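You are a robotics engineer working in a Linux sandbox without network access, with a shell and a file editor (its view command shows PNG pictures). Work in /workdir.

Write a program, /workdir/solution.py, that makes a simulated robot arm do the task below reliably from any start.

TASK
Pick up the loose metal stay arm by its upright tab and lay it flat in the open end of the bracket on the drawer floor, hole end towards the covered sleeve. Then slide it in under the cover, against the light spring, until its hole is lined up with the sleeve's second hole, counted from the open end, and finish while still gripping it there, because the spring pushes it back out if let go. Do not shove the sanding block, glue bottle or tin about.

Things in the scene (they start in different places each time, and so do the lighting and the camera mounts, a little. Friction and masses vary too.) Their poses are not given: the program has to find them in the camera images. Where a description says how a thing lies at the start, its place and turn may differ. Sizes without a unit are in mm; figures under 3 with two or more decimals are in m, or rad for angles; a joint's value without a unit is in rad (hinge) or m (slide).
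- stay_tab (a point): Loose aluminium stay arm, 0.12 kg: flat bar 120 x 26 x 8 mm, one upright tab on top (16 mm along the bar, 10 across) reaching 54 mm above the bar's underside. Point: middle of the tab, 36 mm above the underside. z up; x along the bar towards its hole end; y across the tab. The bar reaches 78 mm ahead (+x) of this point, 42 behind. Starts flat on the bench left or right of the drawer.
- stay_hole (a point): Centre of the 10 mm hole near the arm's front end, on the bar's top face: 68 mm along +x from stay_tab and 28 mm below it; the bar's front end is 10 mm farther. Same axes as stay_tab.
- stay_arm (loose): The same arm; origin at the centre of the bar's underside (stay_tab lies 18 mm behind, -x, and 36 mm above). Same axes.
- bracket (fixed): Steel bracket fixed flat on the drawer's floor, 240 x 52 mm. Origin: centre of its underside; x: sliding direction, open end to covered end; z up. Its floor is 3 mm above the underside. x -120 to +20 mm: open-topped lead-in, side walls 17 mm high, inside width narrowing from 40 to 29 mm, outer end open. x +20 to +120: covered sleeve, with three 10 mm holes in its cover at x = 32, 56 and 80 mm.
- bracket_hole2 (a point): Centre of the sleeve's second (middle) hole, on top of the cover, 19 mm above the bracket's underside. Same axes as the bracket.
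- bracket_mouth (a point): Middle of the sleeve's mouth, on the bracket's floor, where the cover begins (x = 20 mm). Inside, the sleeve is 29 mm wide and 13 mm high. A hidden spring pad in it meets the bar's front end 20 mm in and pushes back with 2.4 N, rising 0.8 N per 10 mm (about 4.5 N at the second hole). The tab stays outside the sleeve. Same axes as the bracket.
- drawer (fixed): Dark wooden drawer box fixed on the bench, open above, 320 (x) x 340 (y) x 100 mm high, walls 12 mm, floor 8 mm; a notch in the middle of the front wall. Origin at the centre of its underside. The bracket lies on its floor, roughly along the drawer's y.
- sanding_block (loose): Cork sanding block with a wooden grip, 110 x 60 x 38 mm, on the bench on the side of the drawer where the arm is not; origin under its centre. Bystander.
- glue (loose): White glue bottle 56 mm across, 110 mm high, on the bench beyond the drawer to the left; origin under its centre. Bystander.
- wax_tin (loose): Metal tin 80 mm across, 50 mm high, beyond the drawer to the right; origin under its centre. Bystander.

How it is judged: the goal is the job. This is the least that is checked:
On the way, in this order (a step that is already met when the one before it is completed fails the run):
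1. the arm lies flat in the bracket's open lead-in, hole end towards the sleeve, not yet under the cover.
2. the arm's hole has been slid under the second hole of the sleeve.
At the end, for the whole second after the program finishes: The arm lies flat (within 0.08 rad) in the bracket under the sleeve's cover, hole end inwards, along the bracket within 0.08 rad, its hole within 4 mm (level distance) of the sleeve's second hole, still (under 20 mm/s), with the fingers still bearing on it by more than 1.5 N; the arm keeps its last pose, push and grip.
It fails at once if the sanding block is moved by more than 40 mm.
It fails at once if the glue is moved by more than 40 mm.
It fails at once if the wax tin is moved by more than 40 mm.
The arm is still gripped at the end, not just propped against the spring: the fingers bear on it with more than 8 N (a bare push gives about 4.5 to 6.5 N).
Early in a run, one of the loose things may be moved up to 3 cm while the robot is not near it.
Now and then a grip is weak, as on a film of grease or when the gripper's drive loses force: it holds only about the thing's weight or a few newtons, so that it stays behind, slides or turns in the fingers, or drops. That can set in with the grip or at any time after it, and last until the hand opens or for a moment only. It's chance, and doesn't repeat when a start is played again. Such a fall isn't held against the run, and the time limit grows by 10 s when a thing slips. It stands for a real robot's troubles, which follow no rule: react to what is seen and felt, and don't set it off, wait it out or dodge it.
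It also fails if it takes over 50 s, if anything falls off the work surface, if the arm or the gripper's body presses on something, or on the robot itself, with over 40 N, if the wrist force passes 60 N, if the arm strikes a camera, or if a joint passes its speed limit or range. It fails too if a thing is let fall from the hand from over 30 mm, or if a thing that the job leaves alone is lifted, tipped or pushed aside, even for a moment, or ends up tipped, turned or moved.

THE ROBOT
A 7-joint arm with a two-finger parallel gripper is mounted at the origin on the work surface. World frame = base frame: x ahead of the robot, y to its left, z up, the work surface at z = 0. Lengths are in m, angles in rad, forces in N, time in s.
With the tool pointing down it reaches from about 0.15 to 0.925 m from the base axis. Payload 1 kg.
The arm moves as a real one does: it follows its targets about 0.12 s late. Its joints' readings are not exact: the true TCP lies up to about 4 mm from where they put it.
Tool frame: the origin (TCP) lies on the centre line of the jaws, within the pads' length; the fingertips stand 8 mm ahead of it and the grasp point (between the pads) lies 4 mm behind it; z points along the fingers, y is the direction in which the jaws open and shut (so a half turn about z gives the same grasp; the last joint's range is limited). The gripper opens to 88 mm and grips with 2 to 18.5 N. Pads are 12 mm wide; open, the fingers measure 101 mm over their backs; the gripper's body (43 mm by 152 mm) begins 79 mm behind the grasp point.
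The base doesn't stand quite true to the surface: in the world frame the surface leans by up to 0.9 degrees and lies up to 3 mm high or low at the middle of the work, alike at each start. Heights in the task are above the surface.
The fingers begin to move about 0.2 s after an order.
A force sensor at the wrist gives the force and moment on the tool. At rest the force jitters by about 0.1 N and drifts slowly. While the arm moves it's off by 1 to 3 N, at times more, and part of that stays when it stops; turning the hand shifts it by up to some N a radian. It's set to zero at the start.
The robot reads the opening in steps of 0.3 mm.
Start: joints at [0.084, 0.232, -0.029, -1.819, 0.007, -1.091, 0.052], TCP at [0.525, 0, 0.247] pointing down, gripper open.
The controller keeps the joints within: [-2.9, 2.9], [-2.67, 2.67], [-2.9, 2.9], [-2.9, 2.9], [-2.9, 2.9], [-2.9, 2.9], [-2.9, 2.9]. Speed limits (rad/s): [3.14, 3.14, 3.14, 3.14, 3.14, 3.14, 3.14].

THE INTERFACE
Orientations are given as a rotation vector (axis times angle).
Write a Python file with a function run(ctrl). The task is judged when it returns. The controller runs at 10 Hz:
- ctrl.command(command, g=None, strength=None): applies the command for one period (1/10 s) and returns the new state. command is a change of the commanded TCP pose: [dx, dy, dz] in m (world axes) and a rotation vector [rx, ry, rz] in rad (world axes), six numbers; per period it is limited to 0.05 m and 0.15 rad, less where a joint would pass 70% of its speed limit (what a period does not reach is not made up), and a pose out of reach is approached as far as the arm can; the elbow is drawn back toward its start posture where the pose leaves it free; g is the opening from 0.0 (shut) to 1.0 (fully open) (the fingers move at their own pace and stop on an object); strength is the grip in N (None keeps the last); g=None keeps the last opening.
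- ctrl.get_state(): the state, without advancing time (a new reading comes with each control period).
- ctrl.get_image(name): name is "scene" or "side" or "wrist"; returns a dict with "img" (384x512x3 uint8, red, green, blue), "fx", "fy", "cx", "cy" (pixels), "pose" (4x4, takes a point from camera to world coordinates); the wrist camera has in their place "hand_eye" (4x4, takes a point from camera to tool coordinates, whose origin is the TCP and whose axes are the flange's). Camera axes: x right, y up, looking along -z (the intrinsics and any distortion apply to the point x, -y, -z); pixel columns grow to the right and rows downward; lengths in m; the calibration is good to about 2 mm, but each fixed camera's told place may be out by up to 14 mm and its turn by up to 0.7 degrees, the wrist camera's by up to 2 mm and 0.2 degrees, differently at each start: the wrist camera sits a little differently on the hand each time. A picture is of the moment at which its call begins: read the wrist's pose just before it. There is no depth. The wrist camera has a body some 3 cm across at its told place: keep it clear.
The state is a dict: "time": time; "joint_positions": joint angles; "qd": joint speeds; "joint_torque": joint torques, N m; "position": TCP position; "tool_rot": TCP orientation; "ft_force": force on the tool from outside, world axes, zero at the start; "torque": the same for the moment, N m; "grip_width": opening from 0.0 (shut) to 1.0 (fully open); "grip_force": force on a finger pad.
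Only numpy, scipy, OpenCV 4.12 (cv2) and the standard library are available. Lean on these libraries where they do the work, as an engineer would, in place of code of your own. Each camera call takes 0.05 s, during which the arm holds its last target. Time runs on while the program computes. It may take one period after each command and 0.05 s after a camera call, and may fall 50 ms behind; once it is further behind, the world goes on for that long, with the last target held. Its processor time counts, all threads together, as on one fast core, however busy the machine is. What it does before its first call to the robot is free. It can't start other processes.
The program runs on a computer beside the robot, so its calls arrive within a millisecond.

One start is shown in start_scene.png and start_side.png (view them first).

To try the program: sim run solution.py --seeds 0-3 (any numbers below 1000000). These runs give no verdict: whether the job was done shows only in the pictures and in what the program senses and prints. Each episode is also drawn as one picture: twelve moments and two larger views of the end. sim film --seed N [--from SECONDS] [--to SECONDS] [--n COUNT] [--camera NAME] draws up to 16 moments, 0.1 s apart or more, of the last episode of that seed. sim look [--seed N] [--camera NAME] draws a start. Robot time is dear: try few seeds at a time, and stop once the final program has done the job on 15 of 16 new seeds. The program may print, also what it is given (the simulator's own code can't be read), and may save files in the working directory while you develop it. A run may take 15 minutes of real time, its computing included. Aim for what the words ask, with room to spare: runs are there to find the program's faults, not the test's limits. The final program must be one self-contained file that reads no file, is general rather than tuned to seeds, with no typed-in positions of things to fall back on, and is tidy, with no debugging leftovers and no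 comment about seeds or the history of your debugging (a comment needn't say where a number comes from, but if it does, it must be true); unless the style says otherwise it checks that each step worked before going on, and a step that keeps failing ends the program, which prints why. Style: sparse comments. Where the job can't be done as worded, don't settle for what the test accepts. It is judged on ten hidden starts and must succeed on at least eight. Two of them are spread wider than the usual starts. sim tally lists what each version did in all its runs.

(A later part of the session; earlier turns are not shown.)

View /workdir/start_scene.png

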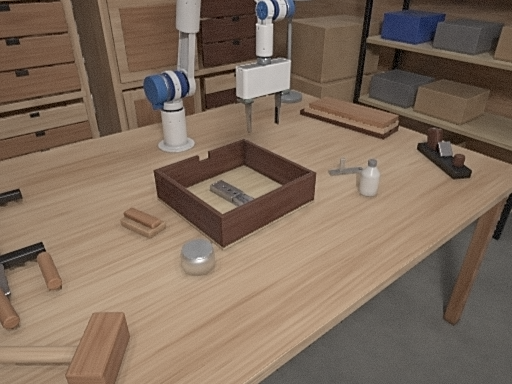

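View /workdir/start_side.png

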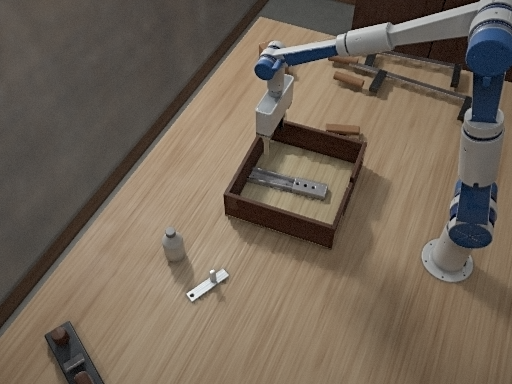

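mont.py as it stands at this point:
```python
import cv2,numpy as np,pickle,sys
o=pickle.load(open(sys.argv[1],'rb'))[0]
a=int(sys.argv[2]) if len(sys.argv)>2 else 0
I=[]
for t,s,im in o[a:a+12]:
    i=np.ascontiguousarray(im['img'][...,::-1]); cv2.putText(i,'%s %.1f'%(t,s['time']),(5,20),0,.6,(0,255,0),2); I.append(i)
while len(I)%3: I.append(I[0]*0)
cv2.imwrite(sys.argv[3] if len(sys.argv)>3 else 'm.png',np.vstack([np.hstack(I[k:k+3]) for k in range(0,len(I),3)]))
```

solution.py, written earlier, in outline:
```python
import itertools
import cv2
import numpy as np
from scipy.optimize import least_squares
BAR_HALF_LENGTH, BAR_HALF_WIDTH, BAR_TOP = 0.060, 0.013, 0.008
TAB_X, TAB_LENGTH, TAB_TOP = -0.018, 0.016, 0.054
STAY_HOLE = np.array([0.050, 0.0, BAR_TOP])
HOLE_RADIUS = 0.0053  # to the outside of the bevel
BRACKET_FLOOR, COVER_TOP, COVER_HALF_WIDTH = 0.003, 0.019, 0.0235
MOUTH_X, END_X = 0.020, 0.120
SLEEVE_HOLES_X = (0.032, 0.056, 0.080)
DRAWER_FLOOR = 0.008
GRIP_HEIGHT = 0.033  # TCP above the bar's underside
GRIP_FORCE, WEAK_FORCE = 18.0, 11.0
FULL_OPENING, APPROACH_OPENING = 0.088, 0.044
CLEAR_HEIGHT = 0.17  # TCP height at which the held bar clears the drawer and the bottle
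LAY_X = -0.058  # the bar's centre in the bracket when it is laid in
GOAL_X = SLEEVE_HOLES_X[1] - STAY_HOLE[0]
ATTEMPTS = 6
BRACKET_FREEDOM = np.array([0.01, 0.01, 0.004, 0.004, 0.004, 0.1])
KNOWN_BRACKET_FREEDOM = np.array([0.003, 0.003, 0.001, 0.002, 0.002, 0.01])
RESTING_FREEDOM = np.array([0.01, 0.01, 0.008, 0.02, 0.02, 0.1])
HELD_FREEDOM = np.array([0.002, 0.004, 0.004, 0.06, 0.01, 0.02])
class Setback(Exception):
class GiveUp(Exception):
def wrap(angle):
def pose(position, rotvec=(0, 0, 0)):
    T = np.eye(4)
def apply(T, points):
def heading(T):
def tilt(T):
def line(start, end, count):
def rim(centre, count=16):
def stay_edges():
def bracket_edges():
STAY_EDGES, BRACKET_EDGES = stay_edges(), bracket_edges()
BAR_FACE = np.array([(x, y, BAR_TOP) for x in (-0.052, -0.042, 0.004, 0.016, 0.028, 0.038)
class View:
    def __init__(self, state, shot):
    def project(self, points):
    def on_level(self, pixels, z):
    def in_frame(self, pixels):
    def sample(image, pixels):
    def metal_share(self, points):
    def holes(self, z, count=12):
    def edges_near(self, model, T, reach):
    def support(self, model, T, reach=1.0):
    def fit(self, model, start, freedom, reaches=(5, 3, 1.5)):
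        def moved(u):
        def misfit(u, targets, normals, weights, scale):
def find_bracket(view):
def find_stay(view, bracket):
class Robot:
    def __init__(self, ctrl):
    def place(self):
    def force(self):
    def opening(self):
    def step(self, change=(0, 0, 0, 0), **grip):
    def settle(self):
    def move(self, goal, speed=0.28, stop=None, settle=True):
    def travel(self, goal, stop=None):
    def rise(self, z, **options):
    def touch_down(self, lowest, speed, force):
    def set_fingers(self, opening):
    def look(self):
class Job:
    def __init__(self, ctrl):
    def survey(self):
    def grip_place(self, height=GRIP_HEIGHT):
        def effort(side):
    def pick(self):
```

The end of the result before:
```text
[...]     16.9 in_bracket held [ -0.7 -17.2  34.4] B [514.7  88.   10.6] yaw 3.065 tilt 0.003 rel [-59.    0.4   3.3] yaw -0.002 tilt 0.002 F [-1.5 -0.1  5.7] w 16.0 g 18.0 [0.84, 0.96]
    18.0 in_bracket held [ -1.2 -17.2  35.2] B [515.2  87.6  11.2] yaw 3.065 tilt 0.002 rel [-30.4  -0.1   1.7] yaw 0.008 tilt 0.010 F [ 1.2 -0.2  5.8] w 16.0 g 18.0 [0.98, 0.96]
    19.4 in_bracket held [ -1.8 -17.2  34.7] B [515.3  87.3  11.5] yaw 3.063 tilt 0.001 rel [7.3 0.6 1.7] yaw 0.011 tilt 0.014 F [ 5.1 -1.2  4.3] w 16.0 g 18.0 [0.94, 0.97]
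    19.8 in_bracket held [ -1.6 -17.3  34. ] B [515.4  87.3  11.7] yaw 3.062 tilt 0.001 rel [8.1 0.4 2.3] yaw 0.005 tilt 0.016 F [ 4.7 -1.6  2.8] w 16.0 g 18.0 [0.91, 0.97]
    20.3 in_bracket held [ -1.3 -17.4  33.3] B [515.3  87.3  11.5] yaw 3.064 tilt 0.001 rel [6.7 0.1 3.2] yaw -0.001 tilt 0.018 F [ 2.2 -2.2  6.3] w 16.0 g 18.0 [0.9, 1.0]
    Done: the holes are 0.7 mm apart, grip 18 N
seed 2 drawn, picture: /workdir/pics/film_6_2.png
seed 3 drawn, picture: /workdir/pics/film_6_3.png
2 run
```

```bash
cd /workdir; python3 mont.py data/a_88622.pkl 3 m0.png
```

View /workdir/m0.png

View /workdir/pics/film_6_3.png

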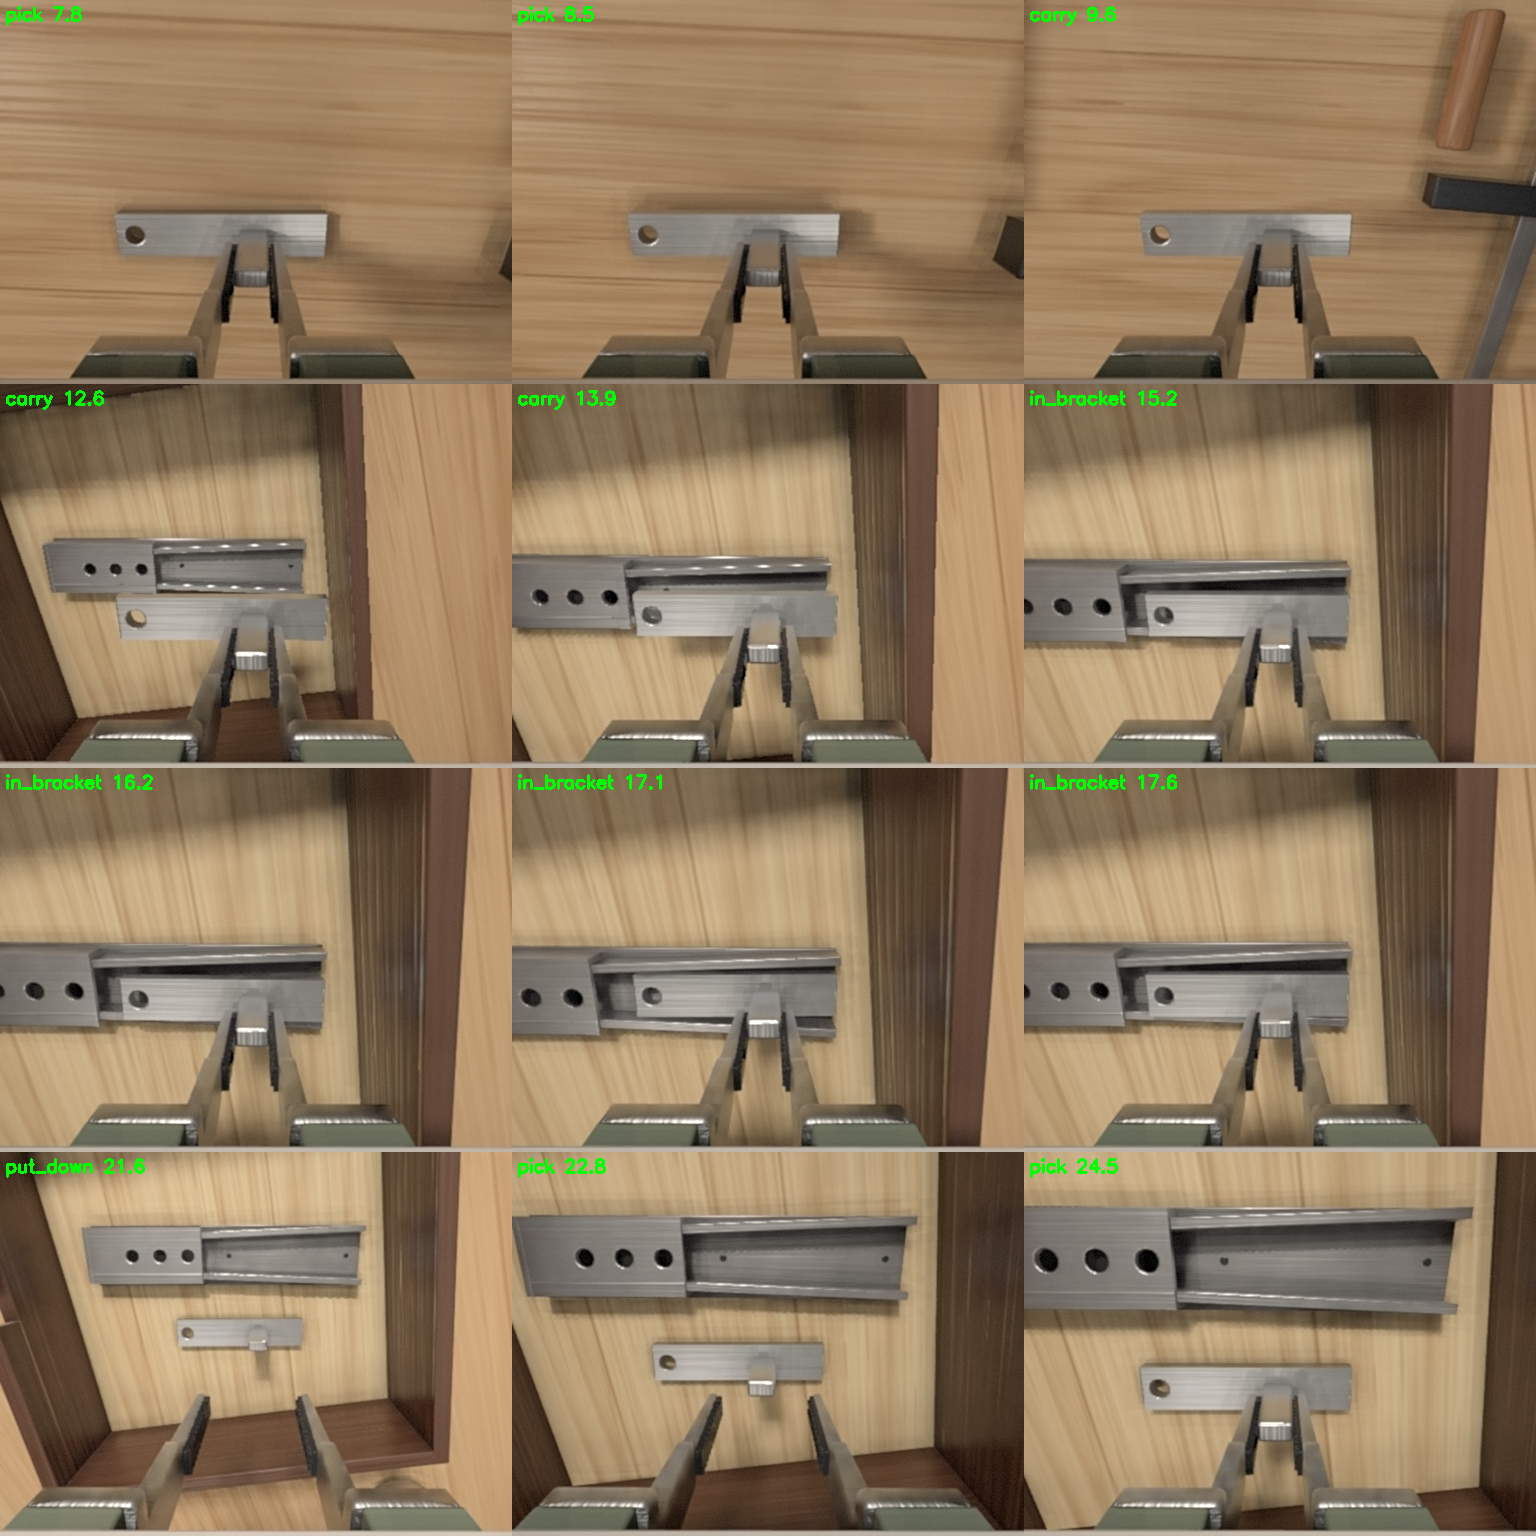

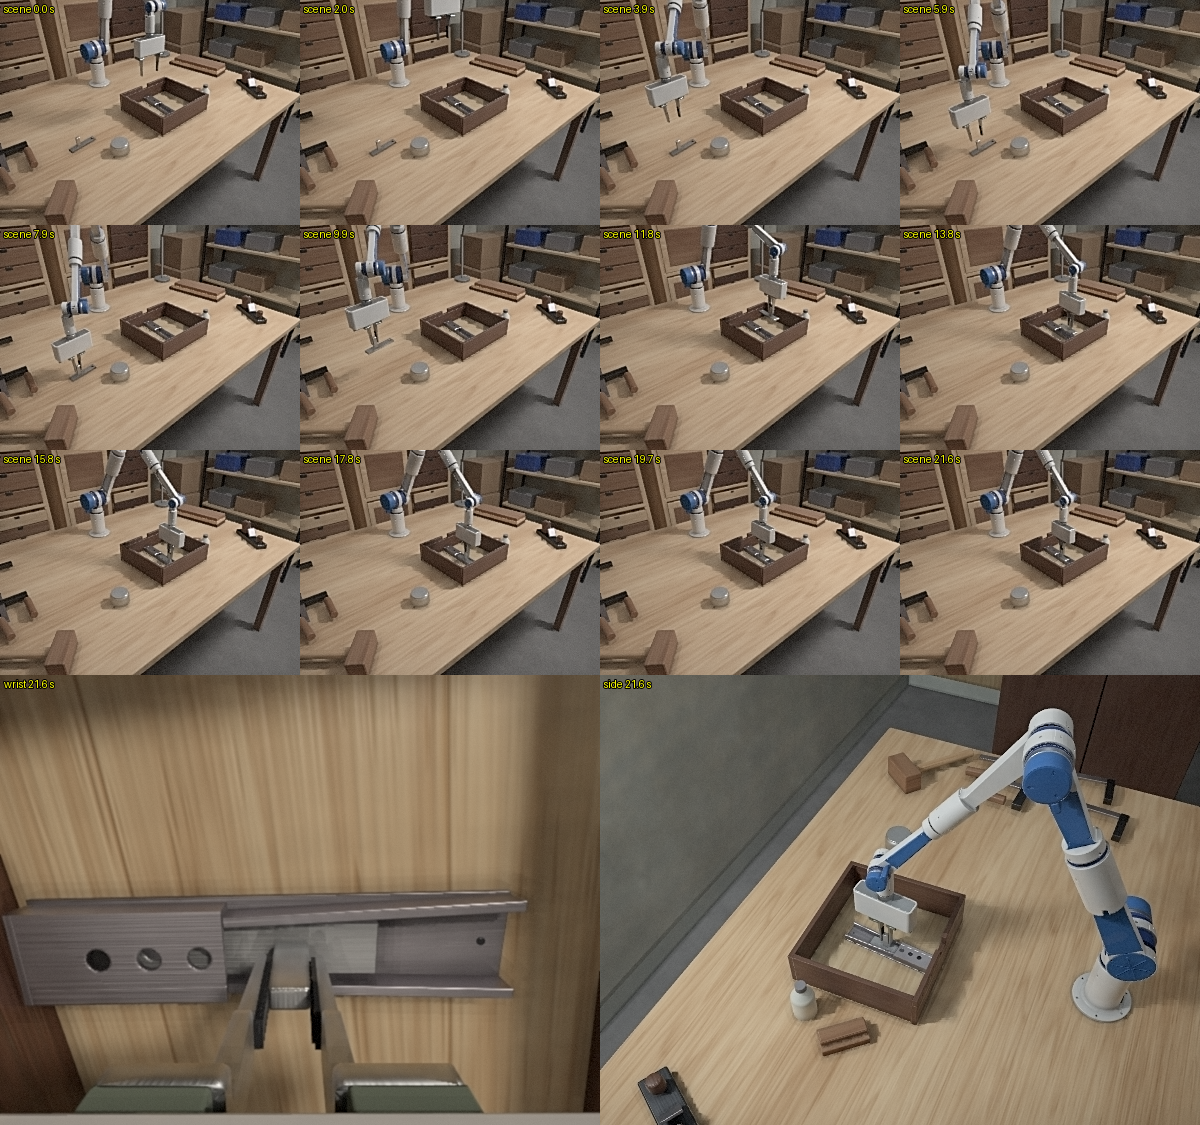

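```bash
cd /workdir; cat > t5.py <<'E'
from solution import *
import pickle
np.set_printoptions(precision=1,suppress=True,linewidth=200)
o,log=pickle.load(open('data/a_90441.pkl','rb'))
p=np.array(o[0][1]['position'])*0+[.5246,0,.2458]
for s,c in log:
    p=p+c[:3]
    if 14.8<s['time']<20.4: print('%.2f'%s['time'],p*1000,(s['position']-p)*1000,s['ft_force'],'%.3f'%np.abs(s['qd']).max())
o,log=pickle.load(open('data/a_88622.pkl','rb'))
B=pose([.5668,.0771,.012],[0,0,2.814]);ims=[]
for k in (6,12,13):
    v=View(*o[k][1:]); b,_=v.fit(BRACKET_EDGES[:48],B,BRACKET_FREEDOM,(6,3,2)); b,sup=v.fit(BRACKET_EDGES,b,BRACKET_FREEDOM,(2,1.5)); print(b[:3,3]*1000,heading(b),sup)
    for z in (.003,.017):
        X,Y=np.meshgrid(np.arange(-130,130,.2),np.arange(-30,30,.25)); uv=v.project(apply(b,np.dstack([X/1000,Y/1000,0*X+z])))
        im=cv2.remap(o[k][2]['img'][...,::-1],uv.astype(np.float32),None,cv2.INTER_CUBIC)
        for x in range(-120,130,10): cv2.line(im,((x+130)*5,115),((x+130)*5,125),(0,255,0))
        for s in(1,-1): cv2.line(im,(50,120+s*80),(750,120+s*58),(0,0,255))
        ims.append(im)
cv2.imwrite('m.png',np.vstack(ims))
E
OMP_NUM_THREADS=1 python3 t5.py
```

View /workdir/m.png

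```text
14.82 [589.4  82.6  68.2] [ 0.1 -0.   0.6] [-0.5  0.1 -1.4] 0.032
14.93 [589.4  82.6  68.2] [ 0.3 -0.   0.6] [-0.6 -0.1 -1.5] 0.031
15.07 [589.4  82.6  65.2] [0.5 0.  3.3] [-0.6 -0.4 -1.3] 0.031
15.18 [589.4  82.6  62.2] [0.9 0.1 4.3] [-0.2  0.  -0.9] 0.050
15.28 [589.4  82.6  59.2] [1.4 0.2 4.5] [-0.8 -0.1 -1.4] 0.057
15.38 [589.4  82.6  56.2] [1.5 0.2 4.6] [ 0.   0.2 -1.3] 0.055
15.47 [589.4  82.6  53.2] [1.  0.1 4.3] [-0.4  0.1 -1.5] 0.057
15.57 [589.4  82.6  52.4] [0.6 0.1 2.2] [-0.3 -0.2 -1.9] 0.034
15.68 [589.4  82.6  52.4] [0.4 0.  0.9] [-0.1  0.1 -1.4] 0.023
15.78 [589.4  82.6  52.4] [0.4 0.  0.7] [-0.2  0.1 -1.4] 0.023
15.88 [589.4  82.6  51.2] [ 0.3 -0.   1.7] [-0.1 -0.1 -1.4] 0.022
15.97 [589.4  82.6  50. ] [ 0.3 -0.   2. ] [ 0.  -0.3 -1.5] 0.021
16.07 [589.4  82.6  48.8] [0.3 0.  2.1] [-0.6  0.  -1.9] 0.022
16.18 [589.4  82.6  47.6] [0.4 0.  2.1] [-0.2 -0.3 -1.6] 0.021
16.27 [589.4  82.6  46.4] [0.5 0.  2.1] [-0.8  0.   0.6] 0.019
16.38 [589.4  82.6  45.2] [ 0.9 -0.   3.1] [-1.7 -0.1  5.7] 0.021
16.48 [589.4  82.6  46.4] [ 1.3 -0.1  1.9] [-1.9  0.1  6.7] 0.017
16.57 [589.4  82.6  46.4] [ 1.3 -0.1  1.9] [-1.1 -0.1  4.1] 0.016
16.68 [589.4  82.6  46.4] [ 1.3 -0.1  1.9] [-1.3 -0.2  5.3] 0.015
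16.77 [589.4  82.6  46.4] [ 1.3 -0.1  1.9] [-1.4 -0.1  5.7] 0.015
16.88 [589.4  82.6  46.4] [ 1.3 -0.1  1.9] [-1.5 -0.1  5.7] 0.013
17.02 [588.4  82.7  46.4] [ 2.2 -0.2  1.9] [-0.9 -0.2  5. ] 0.011
17.12 [585.8  82.9  46.4] [ 4.9 -0.4  1.9] [-0.5 -0.6  6.5] 0.028
17.23 [581.7  83.3  46.4] [ 8.2 -0.6  1.9] [ 1.4 -0.4  6. ] 0.062
17.32 [576.6  83.7  46.4] [ 9.7 -0.6  1.9] [ 1.4 -0.6  6. ] 0.106
17.43 [571.3  84.2  46.4] [10.2 -0.6  1.8] [ 0.8 -0.4  5.9] 0.125
17.52 [566.2  84.6  46.4] [10.  -0.5  1.8] [ 0.9 -0.3  5.6] 0.124
17.62 [562.1  85.   46.4] [ 9.1 -0.4  1.8] [ 0.7 -0.3  5.9] 0.112
17.73 [559.4  85.2  46.4] [ 7.5 -0.3  1.8] [ 1.6 -0.2  6.3] 0.084
17.82 [558.5  85.3  46.4] [ 5.6 -0.1  1.8] [0.7 0.3 5.6] 0.047
17.93 [558.5  85.3  46.4] [4.3 0.  1.8] [1.2 0.  5.9] 0.015
18.02 [558.5  85.3  46.4] [4.  0.1 1.8] [ 1.2 -0.2  5.8] 0.012
18.18 [557.8  85.4  46.4] [4.6 0.  1.8] [ 1.3 -0.1  6.3] 0.010
18.27 [555.6  85.5  46.4] [ 6.2 -0.1  1.7] [ 1.3 -0.1  6.2] 0.029
18.38 [552.2  85.8  46.4] [ 7.6 -0.2  1.7] [1.1 0.  6.2] 0.060
18.48 [547.9  86.1  46.4] [ 8.8 -0.3  1.7] [1. 0. 6.] 0.087
18.57 [542.9  86.5  46.4] [ 9.6 -0.3  1.7] [ 1.3 -0.   6. ] 0.106
18.68 [537.7  86.8  46.4] [10.6 -0.5  1.7] [ 3.5 -0.3  4.1] 0.121
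18.77 [532.8  87.2  46.4] [ 9.7 -0.6  1.7] [ 4.  -0.8  4.5] 0.132
18.88 [528.4  87.5  46.4] [ 8.3 -0.6  1.6] [ 4.4 -0.4  4.9] 0.118
18.98 [525.   87.8  46.4] [ 7.  -0.5  1.6] [ 4.7 -0.8  5.1] 0.093
19.07 [522.9  87.9  46.4] [ 5.7 -0.5  1.6] [ 5.2 -1.   4.4] 0.065
19.18 [522.1  88.   46.4] [ 4.1 -0.4  1.6] [ 5.  -1.3  4.3] 0.036
19.27 [522.1  88.   46.4] [ 3.1 -0.3  1.6] [ 5.  -1.   4.3] 0.011
19.38 [522.1  88.   46.4] [ 2.9 -0.3  1.6] [ 5.1 -1.2  4.3] 0.009
19.52 [522.8  88.2  46.4] [ 2.1 -0.6  1.6] [ 5.2 -1.4  3.6] 0.012
19.62 [523.5  88.4  46.4] [ 1.2 -0.9  1.6] [ 4.8 -1.5  2.5] 0.035
19.73 [523.5  88.4  46.4] [ 1.1 -0.9  1.6] [ 4.8 -1.4  2.8] 0.015
19.82 [523.5  88.4  46.4] [ 1.  -0.9  1.6] [ 4.7 -1.6  2.8] 0.007
19.98 [524.6  88.5  46.4] [-0.  -1.   1.6] [ 4.1 -1.4  3.3] 0.020
20.07 [525.6  88.6  46.4] [-0.9 -1.2  1.6] [ 2.5 -1.8  5.8] 0.027
20.18 [525.6  88.6  46.4] [ 0.  -1.3  1.6] [ 2.4 -2.4  5.8] 0.016
20.27 [525.6  88.6  46.4] [ 0.3 -1.4  1.6] [ 2.2 -2.2  6.3] 0.005
[567.8  77.9  10.4] 2.816650618688774 0.9321043
[568.9  76.4  11. ] 2.815807347369981 0.96875
[569.5  76.2  12.1] 2.8128908128485115 0.9479167
```

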